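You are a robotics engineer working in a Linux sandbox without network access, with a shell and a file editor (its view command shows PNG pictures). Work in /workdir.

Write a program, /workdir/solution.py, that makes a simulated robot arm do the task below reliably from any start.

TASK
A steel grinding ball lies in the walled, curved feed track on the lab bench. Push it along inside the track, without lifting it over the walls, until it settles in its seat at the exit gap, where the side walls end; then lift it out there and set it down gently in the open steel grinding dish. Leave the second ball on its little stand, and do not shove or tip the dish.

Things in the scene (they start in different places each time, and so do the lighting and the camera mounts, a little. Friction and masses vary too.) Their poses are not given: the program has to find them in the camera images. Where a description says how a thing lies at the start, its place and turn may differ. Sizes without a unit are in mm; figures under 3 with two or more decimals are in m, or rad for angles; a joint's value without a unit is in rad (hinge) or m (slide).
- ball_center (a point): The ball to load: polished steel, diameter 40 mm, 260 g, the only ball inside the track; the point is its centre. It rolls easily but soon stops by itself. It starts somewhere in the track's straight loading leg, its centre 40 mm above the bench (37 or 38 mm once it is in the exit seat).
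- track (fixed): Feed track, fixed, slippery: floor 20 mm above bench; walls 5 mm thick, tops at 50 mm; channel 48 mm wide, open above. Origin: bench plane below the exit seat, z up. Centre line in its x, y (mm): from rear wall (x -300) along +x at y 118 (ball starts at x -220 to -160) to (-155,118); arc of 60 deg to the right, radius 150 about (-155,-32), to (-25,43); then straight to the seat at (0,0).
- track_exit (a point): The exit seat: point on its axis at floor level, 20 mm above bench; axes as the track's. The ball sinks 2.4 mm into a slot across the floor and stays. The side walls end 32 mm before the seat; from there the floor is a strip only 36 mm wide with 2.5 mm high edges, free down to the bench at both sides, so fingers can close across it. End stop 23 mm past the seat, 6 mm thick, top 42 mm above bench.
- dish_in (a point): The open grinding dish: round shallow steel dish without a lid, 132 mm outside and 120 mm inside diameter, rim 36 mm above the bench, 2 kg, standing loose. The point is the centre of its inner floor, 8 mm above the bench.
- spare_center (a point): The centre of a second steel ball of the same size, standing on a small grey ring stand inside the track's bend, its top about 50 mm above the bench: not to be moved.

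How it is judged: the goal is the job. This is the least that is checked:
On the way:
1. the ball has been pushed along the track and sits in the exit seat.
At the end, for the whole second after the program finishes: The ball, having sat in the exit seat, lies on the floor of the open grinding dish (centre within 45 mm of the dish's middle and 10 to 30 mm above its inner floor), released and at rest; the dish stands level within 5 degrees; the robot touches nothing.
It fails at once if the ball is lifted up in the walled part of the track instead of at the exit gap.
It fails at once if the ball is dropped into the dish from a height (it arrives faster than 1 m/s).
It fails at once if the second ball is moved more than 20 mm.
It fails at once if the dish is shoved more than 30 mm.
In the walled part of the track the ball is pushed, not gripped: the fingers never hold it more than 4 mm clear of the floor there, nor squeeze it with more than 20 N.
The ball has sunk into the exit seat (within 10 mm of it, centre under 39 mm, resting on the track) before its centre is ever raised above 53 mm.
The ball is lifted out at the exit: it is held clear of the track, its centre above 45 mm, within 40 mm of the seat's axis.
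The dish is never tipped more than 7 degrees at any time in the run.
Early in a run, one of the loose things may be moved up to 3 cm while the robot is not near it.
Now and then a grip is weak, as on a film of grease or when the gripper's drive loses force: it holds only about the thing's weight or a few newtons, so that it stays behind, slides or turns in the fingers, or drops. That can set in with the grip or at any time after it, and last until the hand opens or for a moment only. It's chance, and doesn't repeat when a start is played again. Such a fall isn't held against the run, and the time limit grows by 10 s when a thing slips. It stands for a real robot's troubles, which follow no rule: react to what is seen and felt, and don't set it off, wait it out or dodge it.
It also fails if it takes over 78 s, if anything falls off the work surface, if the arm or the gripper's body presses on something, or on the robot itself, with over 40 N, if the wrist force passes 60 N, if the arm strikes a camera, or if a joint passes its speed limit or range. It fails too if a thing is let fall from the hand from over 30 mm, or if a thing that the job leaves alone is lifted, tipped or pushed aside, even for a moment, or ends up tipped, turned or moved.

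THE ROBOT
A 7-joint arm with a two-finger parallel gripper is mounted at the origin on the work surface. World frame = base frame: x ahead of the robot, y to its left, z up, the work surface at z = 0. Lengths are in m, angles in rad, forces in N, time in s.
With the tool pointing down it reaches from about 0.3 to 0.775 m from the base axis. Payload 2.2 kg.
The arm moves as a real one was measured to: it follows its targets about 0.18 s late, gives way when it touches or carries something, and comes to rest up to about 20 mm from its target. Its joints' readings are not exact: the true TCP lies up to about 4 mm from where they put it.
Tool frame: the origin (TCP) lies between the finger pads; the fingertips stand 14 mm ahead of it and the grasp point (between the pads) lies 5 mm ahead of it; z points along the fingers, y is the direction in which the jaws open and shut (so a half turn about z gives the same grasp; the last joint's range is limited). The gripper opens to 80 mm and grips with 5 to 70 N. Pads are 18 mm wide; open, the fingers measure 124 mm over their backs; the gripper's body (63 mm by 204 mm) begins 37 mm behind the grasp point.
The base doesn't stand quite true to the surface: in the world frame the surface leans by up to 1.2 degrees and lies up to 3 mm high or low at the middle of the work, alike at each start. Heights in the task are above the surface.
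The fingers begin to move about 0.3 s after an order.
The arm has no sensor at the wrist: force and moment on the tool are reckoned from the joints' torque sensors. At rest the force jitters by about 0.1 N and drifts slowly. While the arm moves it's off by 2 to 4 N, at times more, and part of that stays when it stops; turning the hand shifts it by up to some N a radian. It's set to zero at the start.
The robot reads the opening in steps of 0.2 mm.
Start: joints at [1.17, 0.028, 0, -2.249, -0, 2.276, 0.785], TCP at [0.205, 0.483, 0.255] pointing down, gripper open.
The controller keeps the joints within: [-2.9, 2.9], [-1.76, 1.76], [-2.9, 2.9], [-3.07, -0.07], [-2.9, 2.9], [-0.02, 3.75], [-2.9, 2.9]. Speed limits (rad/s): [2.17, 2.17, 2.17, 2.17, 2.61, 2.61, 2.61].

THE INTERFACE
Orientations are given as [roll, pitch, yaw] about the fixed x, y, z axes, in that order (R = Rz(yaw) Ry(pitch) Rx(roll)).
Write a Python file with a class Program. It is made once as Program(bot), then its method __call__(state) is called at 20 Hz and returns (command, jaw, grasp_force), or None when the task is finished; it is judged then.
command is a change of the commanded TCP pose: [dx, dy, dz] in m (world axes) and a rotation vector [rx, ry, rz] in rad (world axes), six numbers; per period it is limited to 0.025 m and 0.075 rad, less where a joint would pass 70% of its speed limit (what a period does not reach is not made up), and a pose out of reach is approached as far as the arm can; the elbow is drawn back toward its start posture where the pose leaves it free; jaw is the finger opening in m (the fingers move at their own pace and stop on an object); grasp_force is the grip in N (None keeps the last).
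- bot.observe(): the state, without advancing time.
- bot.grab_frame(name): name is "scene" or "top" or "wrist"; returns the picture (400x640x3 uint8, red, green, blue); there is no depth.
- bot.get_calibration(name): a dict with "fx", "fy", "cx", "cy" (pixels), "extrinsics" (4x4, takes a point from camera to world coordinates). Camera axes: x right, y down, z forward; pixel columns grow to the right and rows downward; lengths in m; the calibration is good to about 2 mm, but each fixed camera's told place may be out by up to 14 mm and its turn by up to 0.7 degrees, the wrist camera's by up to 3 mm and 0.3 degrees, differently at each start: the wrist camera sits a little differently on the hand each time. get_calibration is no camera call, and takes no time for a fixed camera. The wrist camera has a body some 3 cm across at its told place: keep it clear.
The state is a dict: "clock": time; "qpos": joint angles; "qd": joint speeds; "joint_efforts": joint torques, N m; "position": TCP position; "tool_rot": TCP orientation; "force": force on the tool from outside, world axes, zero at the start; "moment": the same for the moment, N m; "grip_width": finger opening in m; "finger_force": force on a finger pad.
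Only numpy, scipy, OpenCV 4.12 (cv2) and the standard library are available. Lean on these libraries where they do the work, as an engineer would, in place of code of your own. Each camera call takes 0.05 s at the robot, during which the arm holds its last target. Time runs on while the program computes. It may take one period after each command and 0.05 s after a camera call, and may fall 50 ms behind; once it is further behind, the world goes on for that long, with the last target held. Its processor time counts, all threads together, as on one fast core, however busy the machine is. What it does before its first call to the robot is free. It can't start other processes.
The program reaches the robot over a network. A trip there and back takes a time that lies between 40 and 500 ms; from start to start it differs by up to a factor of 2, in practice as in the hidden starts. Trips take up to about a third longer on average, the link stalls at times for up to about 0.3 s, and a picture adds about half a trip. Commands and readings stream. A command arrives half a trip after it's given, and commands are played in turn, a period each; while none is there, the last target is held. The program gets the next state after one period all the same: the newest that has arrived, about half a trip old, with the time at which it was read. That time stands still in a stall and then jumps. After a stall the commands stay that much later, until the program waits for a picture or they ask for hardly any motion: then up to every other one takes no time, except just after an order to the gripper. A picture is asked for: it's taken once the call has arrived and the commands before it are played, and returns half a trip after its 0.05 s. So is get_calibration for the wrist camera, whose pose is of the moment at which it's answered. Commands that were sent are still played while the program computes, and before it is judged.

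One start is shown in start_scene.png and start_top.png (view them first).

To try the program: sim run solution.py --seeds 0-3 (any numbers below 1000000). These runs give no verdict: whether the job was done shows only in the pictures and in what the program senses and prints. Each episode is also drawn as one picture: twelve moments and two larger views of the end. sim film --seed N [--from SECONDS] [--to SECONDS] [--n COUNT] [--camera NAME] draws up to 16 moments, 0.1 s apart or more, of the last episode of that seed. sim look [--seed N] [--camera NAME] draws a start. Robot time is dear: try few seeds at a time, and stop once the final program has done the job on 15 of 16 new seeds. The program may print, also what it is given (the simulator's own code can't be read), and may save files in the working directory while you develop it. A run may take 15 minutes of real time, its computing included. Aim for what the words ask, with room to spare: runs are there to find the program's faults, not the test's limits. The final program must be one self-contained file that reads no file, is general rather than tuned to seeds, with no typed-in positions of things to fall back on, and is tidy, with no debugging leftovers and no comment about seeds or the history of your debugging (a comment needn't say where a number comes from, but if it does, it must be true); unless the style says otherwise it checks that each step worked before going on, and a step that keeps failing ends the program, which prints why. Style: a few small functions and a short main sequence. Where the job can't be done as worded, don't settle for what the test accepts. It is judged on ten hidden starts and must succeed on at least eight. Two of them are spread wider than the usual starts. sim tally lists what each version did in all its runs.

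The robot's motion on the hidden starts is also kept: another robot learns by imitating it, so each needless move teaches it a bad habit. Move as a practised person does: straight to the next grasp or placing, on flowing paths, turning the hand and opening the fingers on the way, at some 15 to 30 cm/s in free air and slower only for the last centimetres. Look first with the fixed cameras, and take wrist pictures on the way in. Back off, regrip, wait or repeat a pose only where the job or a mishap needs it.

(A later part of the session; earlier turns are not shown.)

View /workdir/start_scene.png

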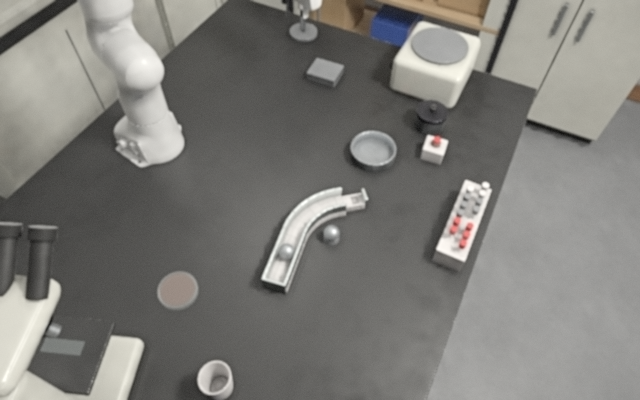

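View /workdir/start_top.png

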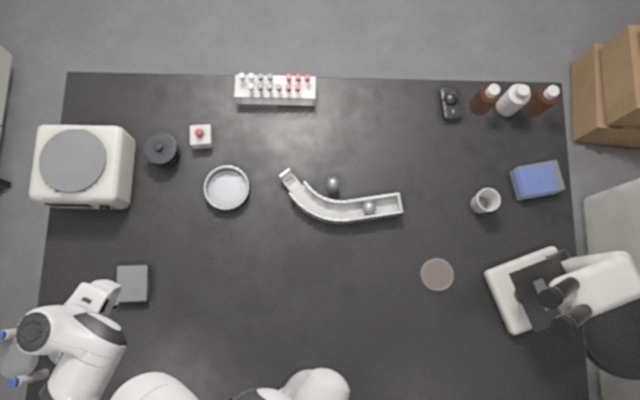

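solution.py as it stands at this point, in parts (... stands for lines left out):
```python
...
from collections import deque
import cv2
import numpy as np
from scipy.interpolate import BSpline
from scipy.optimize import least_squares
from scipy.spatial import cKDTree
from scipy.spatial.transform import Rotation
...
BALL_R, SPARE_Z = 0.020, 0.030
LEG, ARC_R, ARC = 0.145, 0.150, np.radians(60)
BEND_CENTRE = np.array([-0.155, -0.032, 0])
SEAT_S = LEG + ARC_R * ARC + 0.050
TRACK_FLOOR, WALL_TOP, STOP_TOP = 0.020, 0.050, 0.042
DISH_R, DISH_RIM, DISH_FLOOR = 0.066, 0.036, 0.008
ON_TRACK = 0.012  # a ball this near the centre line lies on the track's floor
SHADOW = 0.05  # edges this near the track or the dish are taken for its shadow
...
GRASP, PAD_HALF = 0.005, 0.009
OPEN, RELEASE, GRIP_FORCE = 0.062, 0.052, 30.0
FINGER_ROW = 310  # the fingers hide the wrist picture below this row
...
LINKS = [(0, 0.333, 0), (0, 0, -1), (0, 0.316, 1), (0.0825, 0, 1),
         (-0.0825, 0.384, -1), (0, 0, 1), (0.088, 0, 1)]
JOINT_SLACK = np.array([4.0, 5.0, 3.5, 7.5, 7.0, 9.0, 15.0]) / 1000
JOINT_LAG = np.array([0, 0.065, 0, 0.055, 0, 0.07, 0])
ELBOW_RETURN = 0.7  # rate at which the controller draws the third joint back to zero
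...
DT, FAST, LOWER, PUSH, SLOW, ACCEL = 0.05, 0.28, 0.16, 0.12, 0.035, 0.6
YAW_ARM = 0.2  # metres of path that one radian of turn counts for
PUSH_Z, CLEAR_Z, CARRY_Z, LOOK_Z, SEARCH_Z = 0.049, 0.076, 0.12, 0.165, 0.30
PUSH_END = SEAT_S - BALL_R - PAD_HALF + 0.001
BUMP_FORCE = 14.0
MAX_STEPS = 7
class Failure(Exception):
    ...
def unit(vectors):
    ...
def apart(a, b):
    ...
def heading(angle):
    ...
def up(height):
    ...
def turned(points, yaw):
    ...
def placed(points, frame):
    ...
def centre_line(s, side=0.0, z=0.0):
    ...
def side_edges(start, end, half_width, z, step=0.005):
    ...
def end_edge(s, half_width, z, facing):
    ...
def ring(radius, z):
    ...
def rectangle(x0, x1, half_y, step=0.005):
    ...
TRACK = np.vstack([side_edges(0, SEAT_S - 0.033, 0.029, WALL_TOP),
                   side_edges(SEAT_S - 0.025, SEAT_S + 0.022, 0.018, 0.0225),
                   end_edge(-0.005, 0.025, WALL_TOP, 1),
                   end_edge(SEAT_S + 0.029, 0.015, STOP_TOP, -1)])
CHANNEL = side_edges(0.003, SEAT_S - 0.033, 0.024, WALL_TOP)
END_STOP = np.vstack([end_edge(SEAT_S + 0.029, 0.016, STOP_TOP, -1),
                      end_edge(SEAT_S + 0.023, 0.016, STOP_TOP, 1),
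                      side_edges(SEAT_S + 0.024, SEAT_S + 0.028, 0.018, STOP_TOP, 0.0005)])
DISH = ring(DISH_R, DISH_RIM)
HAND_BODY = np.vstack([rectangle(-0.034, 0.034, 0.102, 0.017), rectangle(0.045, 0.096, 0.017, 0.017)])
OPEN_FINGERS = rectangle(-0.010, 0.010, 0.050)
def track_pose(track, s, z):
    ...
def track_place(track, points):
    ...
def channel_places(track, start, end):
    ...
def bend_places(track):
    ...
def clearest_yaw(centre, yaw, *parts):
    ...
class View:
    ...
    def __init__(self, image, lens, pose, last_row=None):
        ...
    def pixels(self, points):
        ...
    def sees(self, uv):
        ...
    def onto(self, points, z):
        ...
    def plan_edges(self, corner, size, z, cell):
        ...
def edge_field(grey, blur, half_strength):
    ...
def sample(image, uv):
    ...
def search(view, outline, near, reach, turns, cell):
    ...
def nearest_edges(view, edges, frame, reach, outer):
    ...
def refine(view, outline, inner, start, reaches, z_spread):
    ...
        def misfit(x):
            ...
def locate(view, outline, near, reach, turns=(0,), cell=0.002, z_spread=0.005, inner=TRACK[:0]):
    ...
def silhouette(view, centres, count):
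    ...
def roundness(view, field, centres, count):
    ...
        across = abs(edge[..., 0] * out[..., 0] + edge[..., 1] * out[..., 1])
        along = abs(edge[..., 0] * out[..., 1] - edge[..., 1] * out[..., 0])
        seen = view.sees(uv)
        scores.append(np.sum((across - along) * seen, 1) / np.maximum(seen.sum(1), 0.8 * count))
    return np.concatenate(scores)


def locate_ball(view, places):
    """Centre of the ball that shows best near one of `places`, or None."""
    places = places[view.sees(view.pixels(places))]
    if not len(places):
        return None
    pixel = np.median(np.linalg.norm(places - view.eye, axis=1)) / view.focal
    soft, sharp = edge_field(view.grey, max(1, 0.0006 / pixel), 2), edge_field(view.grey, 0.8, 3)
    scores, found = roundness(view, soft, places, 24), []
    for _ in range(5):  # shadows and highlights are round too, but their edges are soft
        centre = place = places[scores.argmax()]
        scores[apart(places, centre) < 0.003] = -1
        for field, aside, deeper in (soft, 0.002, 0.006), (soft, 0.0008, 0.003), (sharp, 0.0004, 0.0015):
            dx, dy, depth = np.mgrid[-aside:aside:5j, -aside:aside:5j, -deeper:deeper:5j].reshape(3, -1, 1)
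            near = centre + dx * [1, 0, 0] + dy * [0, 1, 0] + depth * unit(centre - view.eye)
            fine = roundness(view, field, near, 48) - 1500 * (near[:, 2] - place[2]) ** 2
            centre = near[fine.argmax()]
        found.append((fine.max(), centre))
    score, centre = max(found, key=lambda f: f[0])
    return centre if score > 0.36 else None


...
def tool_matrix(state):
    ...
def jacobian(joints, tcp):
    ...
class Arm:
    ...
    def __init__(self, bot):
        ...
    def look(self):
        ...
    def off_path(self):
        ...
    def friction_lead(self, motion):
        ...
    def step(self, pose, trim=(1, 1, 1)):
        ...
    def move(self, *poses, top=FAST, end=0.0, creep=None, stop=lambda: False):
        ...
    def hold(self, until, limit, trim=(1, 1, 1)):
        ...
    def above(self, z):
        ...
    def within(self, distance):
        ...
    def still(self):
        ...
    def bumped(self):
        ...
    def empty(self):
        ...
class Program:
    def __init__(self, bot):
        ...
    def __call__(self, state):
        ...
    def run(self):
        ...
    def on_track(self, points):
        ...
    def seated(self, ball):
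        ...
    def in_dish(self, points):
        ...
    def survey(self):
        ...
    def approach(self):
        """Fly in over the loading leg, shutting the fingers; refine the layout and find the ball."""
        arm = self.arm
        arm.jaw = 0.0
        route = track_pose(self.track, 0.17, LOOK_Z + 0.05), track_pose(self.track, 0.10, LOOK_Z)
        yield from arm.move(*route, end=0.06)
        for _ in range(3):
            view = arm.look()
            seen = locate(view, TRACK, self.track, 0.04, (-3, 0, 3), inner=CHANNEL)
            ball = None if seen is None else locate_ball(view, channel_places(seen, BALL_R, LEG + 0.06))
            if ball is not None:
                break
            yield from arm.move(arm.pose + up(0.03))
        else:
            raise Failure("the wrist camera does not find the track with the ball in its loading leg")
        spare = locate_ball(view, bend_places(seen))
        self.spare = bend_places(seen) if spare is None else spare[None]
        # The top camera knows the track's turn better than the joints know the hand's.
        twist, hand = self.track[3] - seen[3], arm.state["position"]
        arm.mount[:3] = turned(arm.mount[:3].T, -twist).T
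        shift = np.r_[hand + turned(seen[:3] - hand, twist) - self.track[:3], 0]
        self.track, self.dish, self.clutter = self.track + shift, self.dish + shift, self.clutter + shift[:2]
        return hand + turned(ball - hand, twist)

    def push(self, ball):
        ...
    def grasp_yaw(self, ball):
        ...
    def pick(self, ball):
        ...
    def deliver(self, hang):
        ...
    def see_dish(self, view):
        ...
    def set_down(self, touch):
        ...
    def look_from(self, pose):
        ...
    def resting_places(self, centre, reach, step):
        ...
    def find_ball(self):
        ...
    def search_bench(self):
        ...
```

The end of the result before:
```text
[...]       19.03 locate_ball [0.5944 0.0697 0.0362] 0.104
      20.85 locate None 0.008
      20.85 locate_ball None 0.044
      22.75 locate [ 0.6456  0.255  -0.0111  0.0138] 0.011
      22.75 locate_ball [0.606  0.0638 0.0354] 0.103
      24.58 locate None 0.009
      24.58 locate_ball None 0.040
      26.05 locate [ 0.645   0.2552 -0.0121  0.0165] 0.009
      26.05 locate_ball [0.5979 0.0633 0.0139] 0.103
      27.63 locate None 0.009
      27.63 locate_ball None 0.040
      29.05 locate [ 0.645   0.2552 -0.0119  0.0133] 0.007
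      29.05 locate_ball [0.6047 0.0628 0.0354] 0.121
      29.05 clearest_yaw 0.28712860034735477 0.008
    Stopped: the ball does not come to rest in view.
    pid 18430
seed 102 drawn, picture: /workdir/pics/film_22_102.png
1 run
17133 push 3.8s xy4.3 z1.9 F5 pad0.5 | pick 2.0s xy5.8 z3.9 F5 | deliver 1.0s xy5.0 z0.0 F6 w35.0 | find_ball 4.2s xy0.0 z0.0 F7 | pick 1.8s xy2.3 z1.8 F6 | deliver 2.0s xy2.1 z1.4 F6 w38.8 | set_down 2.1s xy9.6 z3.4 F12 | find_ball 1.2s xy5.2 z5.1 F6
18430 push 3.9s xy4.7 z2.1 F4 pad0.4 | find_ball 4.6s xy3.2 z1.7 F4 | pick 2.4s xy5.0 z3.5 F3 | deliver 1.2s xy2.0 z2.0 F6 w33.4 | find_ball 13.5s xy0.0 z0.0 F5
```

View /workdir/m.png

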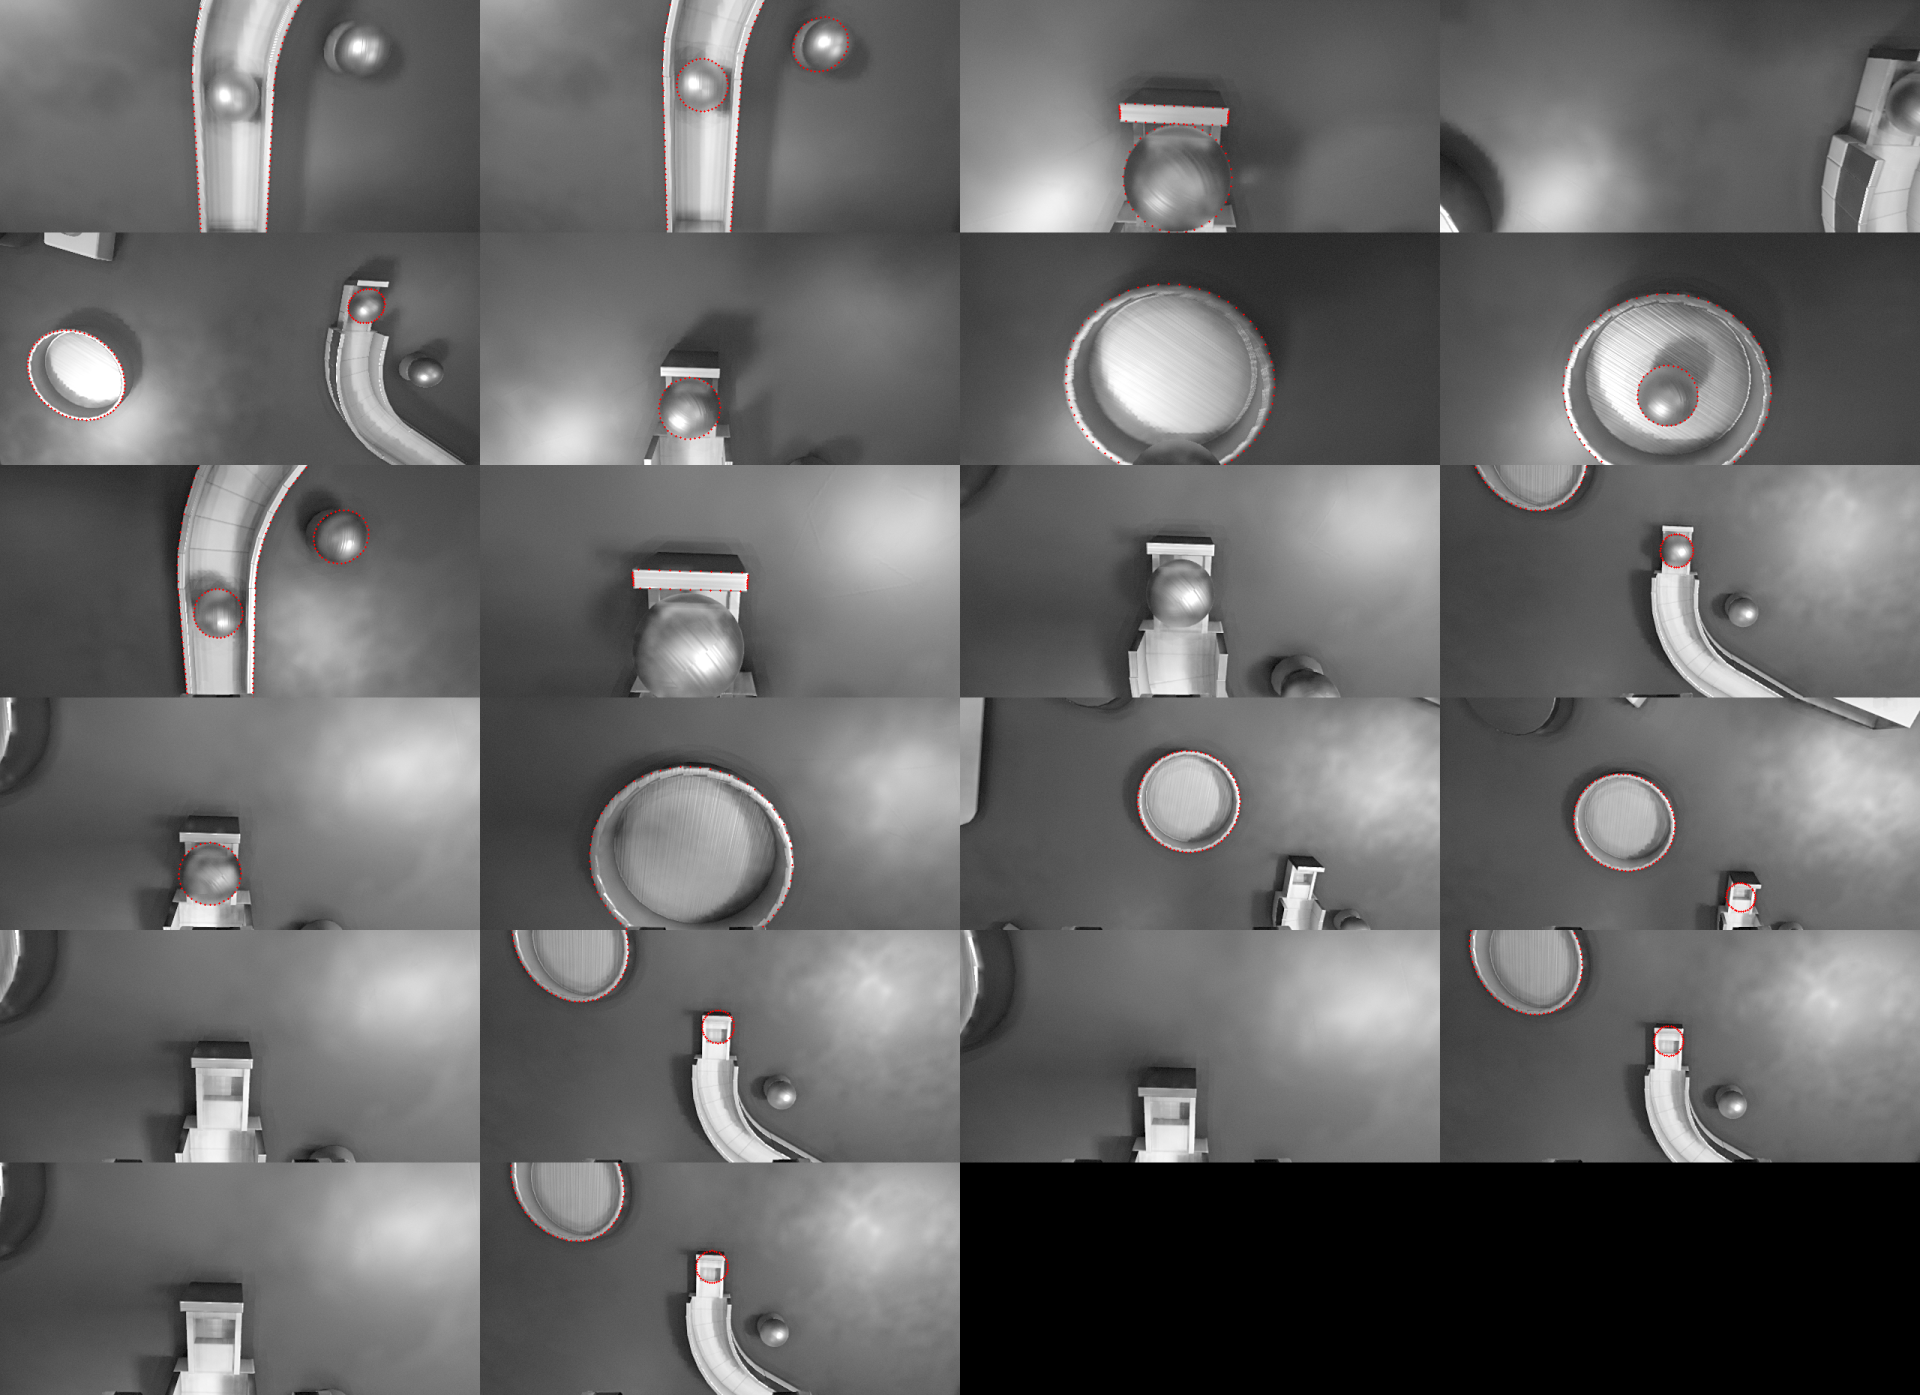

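```bash
cd /workdir; sim film --seed 102 --from 14.4 --to 18 --n 12 --camera top; cat > lab.py <<'E'
import pickle,glob,inspect,solution
from solution import *
src=inspect.getsource(locate_ball).replace('range(5)','range(40)').replace('return centre if score > 0.36 else None','return centre,score').replace('1500','300')
exec(src)
T=[];DS=[]
for f in sorted(glob.glob('d/r*.pk')):
  for name,d,a,k,r in pickle.load(open(f,'rb'))['views']:
    if name!='locate_ball' or d['eye'][2]>1: continue
    v=View.__new__(View); v.__dict__=d; v.grey=v.grey[:310]
    c,sc=locate_ball(v,a[0]); DS.append((v.__dict__,a[0],c))
    im=cv2.cvtColor(d['grey'].astype('u1'),cv2.COLOR_GRAY2BGR); uv=v.pixels(silhouette(v,c,24)); m=uv.mean(0); k=50/np.ptp(uv[:,0])*2
    im=cv2.warpAffine(im,np.array([[k,0,80-k*m[0]],[0,k,80-k*m[1]]]),(160,160))
    for u in (uv-m)*k+80: cv2.circle(im,tuple(np.rint(u).astype(int).tolist()),1,(0,0,255),-1)
    cv2.putText(im,'%d %.2f'%(len(T),sc),(2,14),0,.5,(0,255,0)); T.append(im)
T+=[T[0]*0]*(-len(T)%12)
cv2.imwrite('m.png',np.vstack([np.hstack(T[i:i+12]) for i in range(0,len(T),12)]))
pickle.dump(DS,open('d/ds.pk','wb'))
E
python3 lab.py; ls -t pics | head -1
```

View /workdir/m.png

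```text
picture: /workdir/pics/part_0_102.png
part_0_102.png
```

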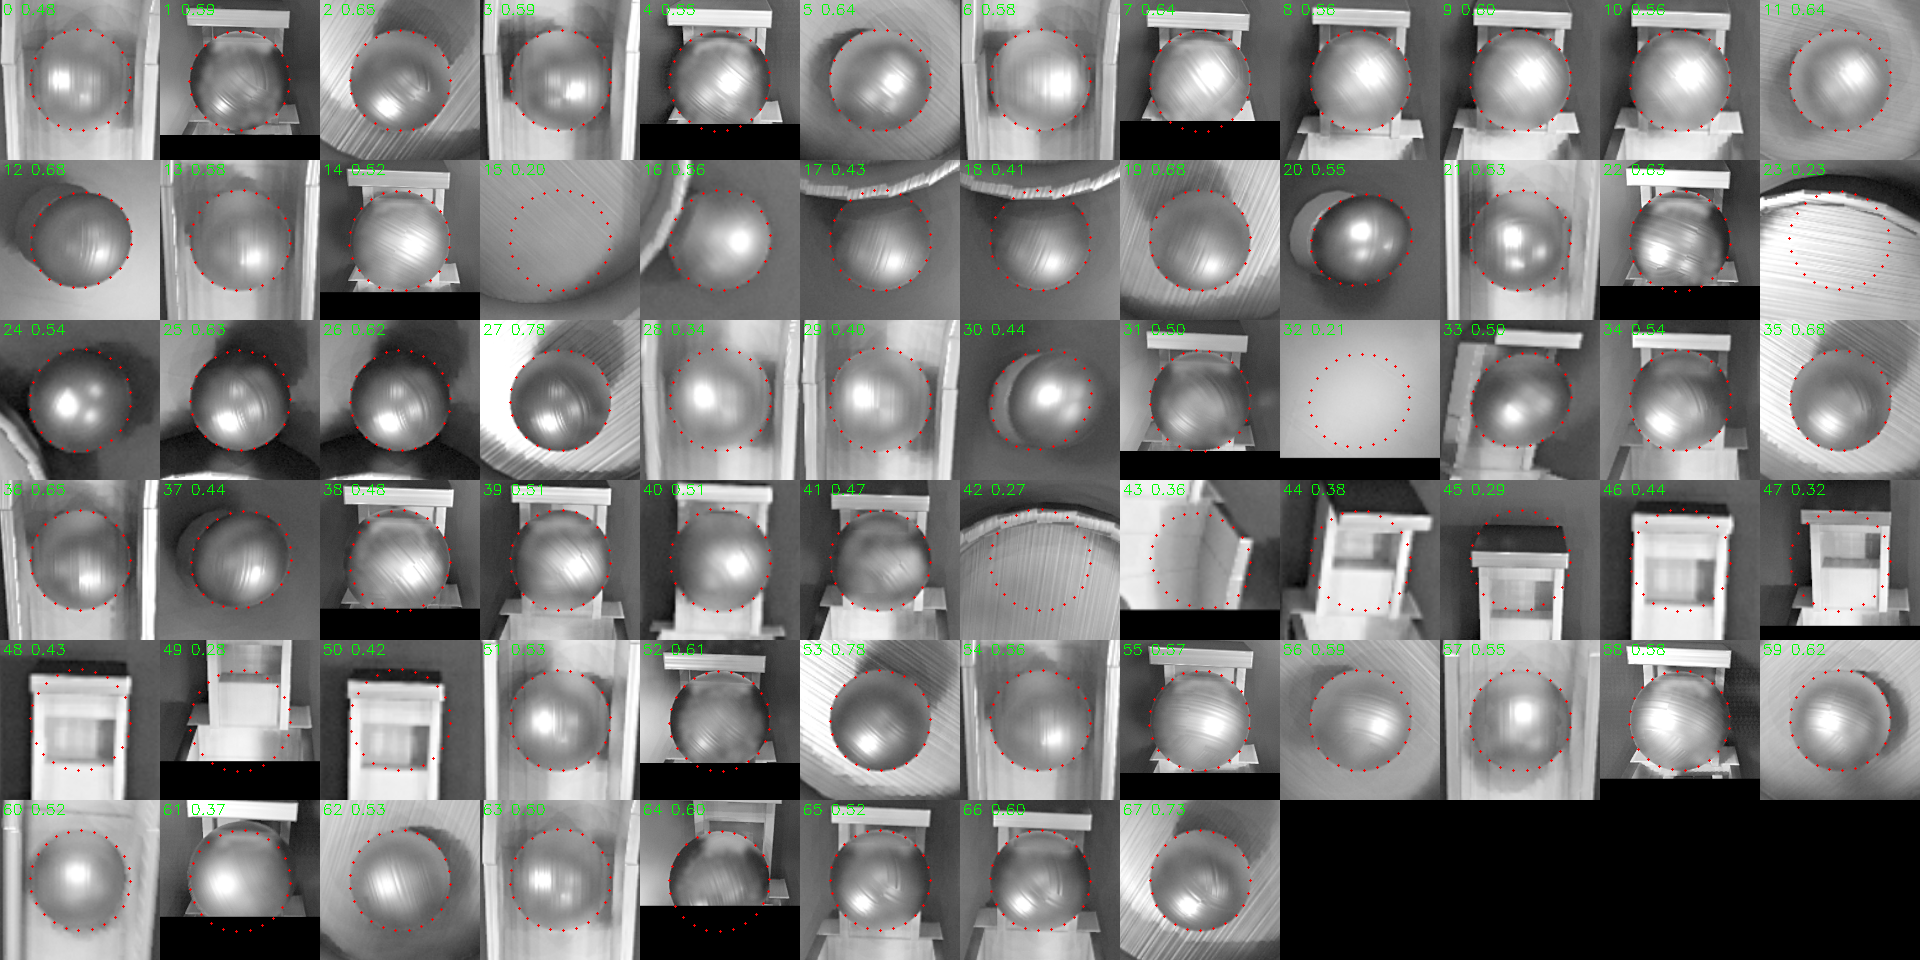

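View /workdir/pics/part_0_102.png

View /workdir/pics/film_22_102.png

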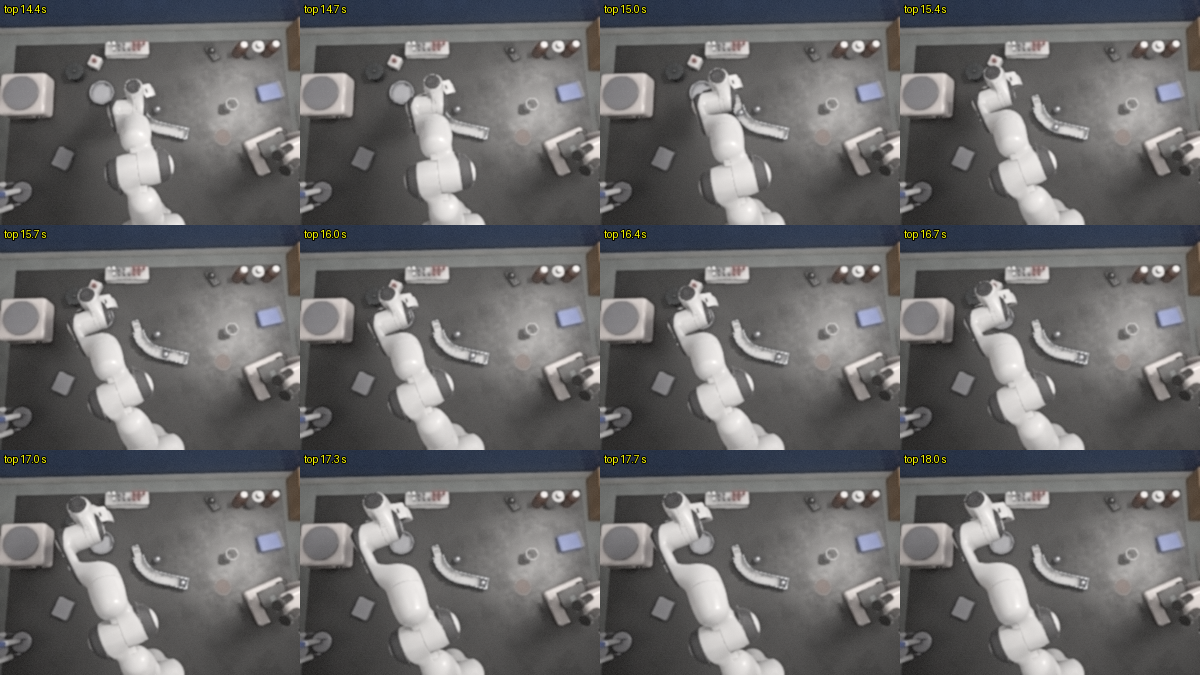

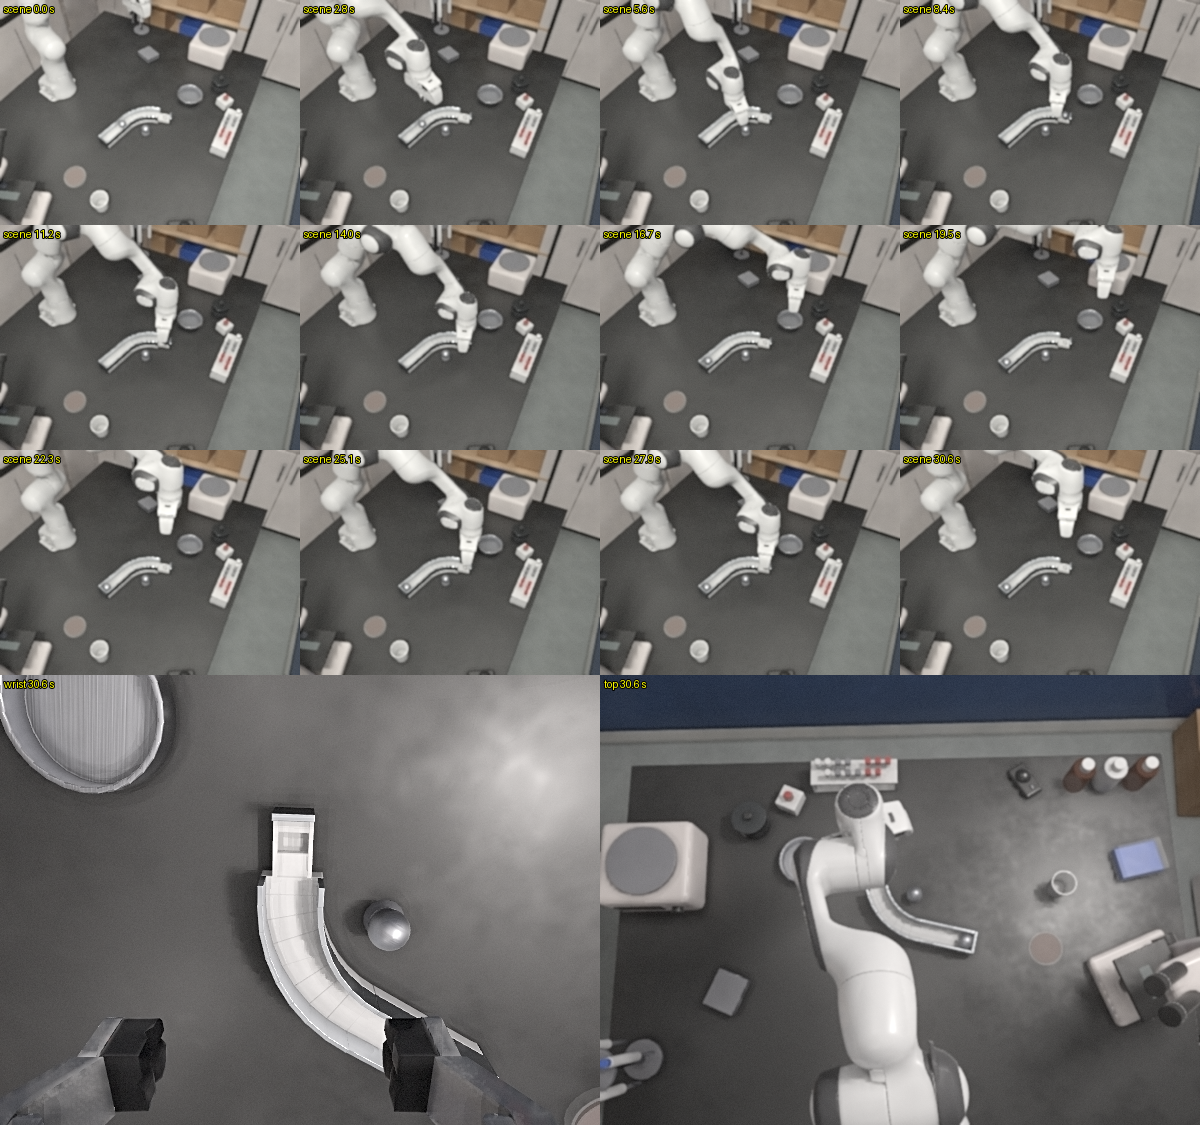

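```bash
cd /workdir; cat > tune.py <<'E'
import pickle,itertools,time,sys
from solution import *
from multiprocessing import Pool
DS=pickle.load(open('d/ds.pk','rb')); NEG={15,23,32,*range(42,51)}; SKIP={61,64}
def rnd(view,field,centres,count,p):
    scores=[]
    for chunk in np.array_split(centres,len(centres)//4000+1):
        uv=view.pixels(silhouette(view,chunk,count))
        out,edge=unit(uv-uv.mean(1,keepdims=True)),sample(field,uv)
        across=abs(edge[...,0]*out[...,0]+edge[...,1]*out[...,1]); along=abs(edge[...,0]*out[...,1]-edge[...,1]*out[...,0])
        seen=view.sees(uv)
        scores.append(np.sum(np.maximum(across-p[0]*along,p[1])*seen,1)/np.maximum(seen.sum(1),.8*count))
    return np.concatenate(scores)
def det(view,places,P):
    pc,pf,b0,b1,h0,h1,K=P
    places=places[view.sees(view.pixels(places))]
    pixel=np.median(np.linalg.norm(places-view.eye,axis=1))/view.focal
    soft,sharp=edge_field(view.grey,max(1,b0/pixel),h0),edge_field(view.grey,max(.8,b1/pixel),h1)
    scores,found=rnd(view,soft,places,32,pc),[]
    for _ in range(K):
        centre=place=places[scores.argmax()]; scores[apart(places,centre)<.003]=-9
        for field,aside,deeper,p in (soft,.002,.006,pc),(sharp,.0008,.003,pf),(sharp,.0004,.0015,pf):
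            dx,dy,depth=np.mgrid[-aside:aside:5j,-aside:aside:5j,-deeper:deeper:5j].reshape(3,-1,1)
            near=centre+dx*[1,0,0]+dy*[0,1,0]+depth*unit(centre-view.eye)
            fine=rnd(view,field,near,48,p)-800*(near[:,2]-place[2])**2; centre=near[fine.argmax()]
        found.append((fine.max(),centre))
    return max(found,key=lambda f:f[0])
def ev(P):
    pos=[];neg=[];bad=[];rng=np.random.default_rng(0)
    for i,(d,pl,c) in enumerate(DS):
        if i in SKIP: continue
        v=View.__new__(View); v.__dict__=d
        if i not in NEG: pl=pl[apart(pl,c)<.05]; pl=pl+[0,0,c[2]-pl[apart(pl,c).argmin(),2]]
        else: pl=pl[apart(pl,c)<.08]
        for dz in (-.003,.003):
            s,x=det(v,pl+np.r_[rng.uniform(-.001,.001,2),dz],P)
            if i in NEG: neg.append(s)
            elif np.linalg.norm(v.onto(x,c[2])-c)>.0015 or abs(x[2]-c[2])>.004: bad.append(i)
            else: pos.append(s)
    return P,len(bad),np.sort(pos)[[0,3,10]].round(2),np.sort(neg)[-3:].round(2),bad
if __name__=='__main__':
    G=[(pc,pf,b0,b1,h0,h1,5) for pc,pf in (((1,-9),(1,-9)),((2,0),(2,0)),((3,0),(3,0)),((2,0),(4,0)),((2,-.2),(3,-.2))) for b0 in (.0006,.001) for b1 in (.0003,) for h0,h1 in((2,3),(1,1),(.5,1))]
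    for r in Pool(4).imap(ev,G): print(*r,flush=True)
E
time OMP_NUM_THREADS=1 OPENBLAS_NUM_THREADS=1 python3 tune.py
```

```text
((1, -9), (1, -9), 0.0006, 0.0003, 2, 3, 5) 2 [0.33 0.4  0.46] [0.38 0.39 0.41] [14, 37]
((1, -9), (1, -9), 0.0006, 0.0003, 1, 1, 5) 1 [0.42 0.52 0.56] [0.44 0.46 0.47] [28]
((1, -9), (1, -9), 0.0006, 0.0003, 0.5, 1, 5) 1 [0.42 0.52 0.56] [0.44 0.46 0.47] [28]
((1, -9), (1, -9), 0.001, 0.0003, 2, 3, 5) 7 [0.33 0.41 0.46] [0.38 0.39 0.41] [10, 14, 18, 22, 28, 37, 58]
((1, -9), (1, -9), 0.001, 0.0003, 1, 1, 5) 8 [0.42 0.53 0.57] [0.44 0.46 0.47] [7, 10, 14, 18, 28, 37, 55, 58]
((1, -9), (1, -9), 0.001, 0.0003, 0.5, 1, 5) 10 [0.42 0.53 0.57] [0.44 0.46 0.47] [7, 7, 10, 14, 18, 28, 37, 41, 55, 58]
((2, 0), (2, 0), 0.0006, 0.0003, 2, 3, 5) 3 [0.26 0.34 0.38] [0.29 0.3  0.31] [28, 60, 60]
((2, 0), (2, 0), 0.0006, 0.0003, 1, 1, 5) 3 [0.34 0.42 0.48] [0.34 0.34 0.35] [28, 60, 60]
((2, 0), (2, 0), 0.0006, 0.0003, 0.5, 1, 5) 4 [0.34 0.42 0.48] [0.34 0.34 0.35] [28, 41, 60, 60]
((2, 0), (2, 0), 0.001, 0.0003, 2, 3, 5) 6 [0.33 0.34 0.39] [0.29 0.3  0.31] [4, 28, 28, 41, 60, 60]
((2, 0), (2, 0), 0.001, 0.0003, 1, 1, 5) 5 [0.34 0.42 0.48] [0.34 0.34 0.35] [4, 28, 41, 60, 60]
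((2, 0), (2, 0), 0.001, 0.0003, 0.5, 1, 5) 8 [0.4  0.43 0.49] [0.34 0.34 0.35] [17, 20, 28, 28, 37, 41, 60, 60]
((3, 0), (3, 0), 0.0006, 0.0003, 2, 3, 5) 3 [0.21 0.28 0.31] [0.23 0.24 0.25] [28, 60, 60]
((3, 0), (3, 0), 0.0006, 0.0003, 1, 1, 5) 4 [0.32 0.35 0.39] [0.27 0.28 0.29] [28, 28, 60, 60]
((3, 0), (3, 0), 0.0006, 0.0003, 0.5, 1, 5) 5 [0.32 0.35 0.39] [0.27 0.28 0.29] [28, 28, 41, 60, 60]
((3, 0), (3, 0), 0.001, 0.0003, 2, 3, 5) 9 [0.25 0.27 0.31] [0.23 0.24 0.25] [0, 4, 17, 28, 28, 41, 58, 60, 60]
((3, 0), (3, 0), 0.001, 0.0003, 1, 1, 5) 10 [0.32 0.34 0.39] [0.27 0.28 0.28] [0, 0, 4, 17, 28, 28, 41, 58, 60, 60]
((3, 0), (3, 0), 0.001, 0.0003, 0.5, 1, 5) 10 [0.32 0.34 0.39] [0.27 0.28 0.28] [0, 0, 4, 17, 28, 28, 41, 58, 60, 60]
((2, 0), (4, 0), 0.0006, 0.0003, 2, 3, 5) 3 [0.18 0.21 0.25] [0.19 0.21 0.21] [24, 60, 60]
((2, 0), (4, 0), 0.0006, 0.0003, 1, 1, 5) 7 [0.23 0.29 0.32] [0.23 0.23 0.25] [16, 24, 28, 30, 30, 60, 60]
((2, 0), (4, 0), 0.0006, 0.0003, 0.5, 1, 5) 8 [0.24 0.29 0.32] [0.23 0.23 0.25] [16, 24, 28, 30, 30, 41, 60, 60]
((2, 0), (4, 0), 0.001, 0.0003, 2, 3, 5) 10 [0.21 0.24 0.27] [0.19 0.21 0.21] [4, 14, 17, 17, 28, 28, 30, 41, 60, 60]
((2, 0), (4, 0), 0.001, 0.0003, 1, 1, 5) 12 [0.25 0.3  0.33] [0.23 0.23 0.23] [4, 14, 16, 17, 17, 20, 28, 28, 30, 41, 60, 60]
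((2, 0), (4, 0), 0.001, 0.0003, 0.5, 1, 5) 13 [0.25 0.3  0.32] [0.23 0.23 0.23] [14, 16, 17, 17, 20, 24, 28, 28, 30, 37, 41, 60, 60]
((2, -0.2), (3, -0.2), 0.0006, 0.0003, 2, 3, 5) 4 [0.13 0.22 0.27] [0.15 0.15 0.16] [28, 38, 60, 60]
((2, -0.2), (3, -0.2), 0.0006, 0.0003, 1, 1, 5) 5 [0.19 0.28 0.34] [0.2 0.2 0.2] [16, 28, 41, 60, 60]
((2, -0.2), (3, -0.2), 0.0006, 0.0003, 0.5, 1, 5) 4 [0.19 0.3  0.35] [0.2 0.2 0.2] [28, 29, 41, 60]
((2, -0.2), (3, -0.2), 0.001, 0.0003, 2, 3, 5) 5 [0.13 0.22 0.27] [0.15 0.15 0.16] [14, 28, 41, 60, 60]
((2, -0.2), (3, -0.2), 0.001, 0.0003, 1, 1, 5) 6 [0.25 0.29 0.34] [0.2 0.2 0.2] [14, 28, 28, 41, 60, 60]
((2, -0.2), (3, -0.2), 0.001, 0.0003, 0.5, 1, 5) 10 [0.25 0.3  0.34] [0.2 0.2 0.2] [14, 17, 20, 28, 28, 37, 41, 55, 60, 60]

real	0m28.704s
user	1m32.887s
sys	0m11.731s
```

```bash
cd /workdir; cat > tune2.py <<'E'
from tune import *
if __name__=='__main__':
    G=[((1,-9),pf,b0,b1,1,h1,K) for pf in ((1,-9),(1.5,-.2)) for b0 in (.0004,.0006) for b1 in (.0002,.0004) for h1 in (1,) for K in (5,9)]
    for r in Pool(4).imap(ev,G): print(*r,flush=True)
    for i,(d,pl,c) in enumerate(DS):
        v=View.__new__(View); v.__dict__=d
        s,x=det(v,pl,((1,-9),(1,-9),.0005,.0003,1,1,8)); print('%d%s h%.0f %.2f e%.1f;'%(i,'NEG'*(i in NEG),v.eye[2]*100,s,np.linalg.norm(x-c)*1e3),end=' ')
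E
OMP_NUM_THREADS=1 OPENBLAS_NUM_THREADS=1 python3 tune2.py
```

```text
((1, -9), (1, -9), 0.0004, 0.0002, 1, 1, 5) 1 [0.42 0.52 0.56] [0.44 0.46 0.47] [28]
((1, -9), (1, -9), 0.0004, 0.0002, 1, 1, 9) 1 [0.42 0.52 0.56] [0.45 0.46 0.47] [28]
((1, -9), (1, -9), 0.0004, 0.0004, 1, 1, 5) 1 [0.42 0.52 0.55] [0.44 0.46 0.47] [28]
((1, -9), (1, -9), 0.0004, 0.0004, 1, 1, 9) 1 [0.42 0.52 0.55] [0.45 0.46 0.47] [28]
((1, -9), (1, -9), 0.0006, 0.0002, 1, 1, 5) 1 [0.42 0.52 0.56] [0.44 0.46 0.47] [28]
((1, -9), (1, -9), 0.0006, 0.0002, 1, 1, 9) 1 [0.42 0.52 0.56] [0.45 0.46 0.47] [28]
((1, -9), (1, -9), 0.0006, 0.0004, 1, 1, 5) 1 [0.42 0.52 0.55] [0.44 0.46 0.47] [28]
((1, -9), (1, -9), 0.0006, 0.0004, 1, 1, 9) 1 [0.42 0.52 0.55] [0.45 0.46 0.47] [28]
((1, -9), (1.5, -0.2), 0.0004, 0.0002, 1, 1, 5) 2 [0.35 0.44 0.52] [0.35 0.36 0.36] [28, 41]
((1, -9), (1.5, -0.2), 0.0004, 0.0002, 1, 1, 9) 2 [0.35 0.44 0.52] [0.35 0.36 0.36] [28, 41]
((1, -9), (1.5, -0.2), 0.0004, 0.0004, 1, 1, 5) 2 [0.35 0.44 0.5 ] [0.35 0.36 0.36] [28, 41]
((1, -9), (1.5, -0.2), 0.0004, 0.0004, 1, 1, 9) 2 [0.35 0.44 0.51] [0.35 0.36 0.36] [28, 41]
((1, -9), (1.5, -0.2), 0.0006, 0.0002, 1, 1, 5) 1 [0.35 0.44 0.5 ] [0.35 0.36 0.36] [28]
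((1, -9), (1.5, -0.2), 0.0006, 0.0002, 1, 1, 9) 2 [0.35 0.44 0.52] [0.35 0.36 0.36] [28, 41]
((1, -9), (1.5, -0.2), 0.0006, 0.0004, 1, 1, 5) 1 [0.35 0.44 0.5 ] [0.35 0.36 0.36] [28]
((1, -9), (1.5, -0.2), 0.0006, 0.0004, 1, 1, 9) 2 [0.35 0.44 0.51] [0.35 0.36 0.36] [28, 41]
0 h24 0.59 e0.7; 1 h12 0.66 e0.1; 2 h20 0.74 e0.7; 3 h25 0.67 e0.2; 4 h13 0.67 e0.0; 5 h20 0.75 e0.8; 6 h25 0.68 e0.0; 7 h12 0.69 e0.1; 8 h20 0.64 e0.1; 9 h20 0.68 e0.1; 10 h20 0.63 e0.1; 11 h20 0.77 e0.7; 12 h24 0.76 e2.2; 13 h24 0.68 e0.0; 14 h12 0.61 e0.0; 15NEG h20 0.30 e0.0; 16 h37 0.68 e0.7; 17 h19 0.54 e0.7; 18 h20 0.51 e0.0; 19 h19 0.78 e0.0; 20 h25 0.66 e1.5; 21 h25 0.62 e0.1; 22 h13 0.72 e0.7; 23NEG h20 0.25 e60.7; 24 h36 0.64 e1.5; 25 h20 0.71 e0.7; 26 h20 0.70 e0.8; 27 h19 0.85 e0.7; 28 h25 0.43 e0.8; 29 h26 0.48 e0.1; 30 h26 0.57 e5.0; 31 h13 0.58 e0.9; 32NEG h20 0.39 e0.8; 33 h39 0.58 e0.8; 34 h20 0.64 e0.7; 35 h20 0.75 e0.7; 36 h25 0.74 e0.1; 37 h25 0.56 e0.0; 38 h12 0.55 e0.2; 39 h19 0.59 e2.3; 40 h38 0.58 e1.5; 41 h20 0.52 e0.0; 42NEG h20 0.31 e3.9; 43NEG h39 0.42 e4.5; 44NEG h38 0.43 e0.6; 45NEG h19 0.37 e7.8; 46NEG h38 0.43 e27.0; 47NEG h20 0.39 e2.4; 48NEG h39 0.44 e31.0; 49NEG h19 0.36 e18.9; 50NEG h39 0.46 e14.3; 51 h26 0.61 e0.0; 52 h12 0.66 e0.7; 53 h20 0.84 e0.8; 54 h25 0.66 e0.0; 55 h12 0.65 e1.5; 56 h20 0.71 e0.8; 57 h26 0.65 e0.0; 58 h12 0.65 e0.1; 59 h20 0.72 e1.7; 60 h26 0.63 e0.8; 61 h13 0.54 e8.4; 62 h21 0.64 e0.0; 63 h25 0.62 e0.0; 64 h12 0.37 e14.8; 65 h20 0.62 e0.0; 66 h19 0.71 e0.7; 67 h20 0.80 e1.4;
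```

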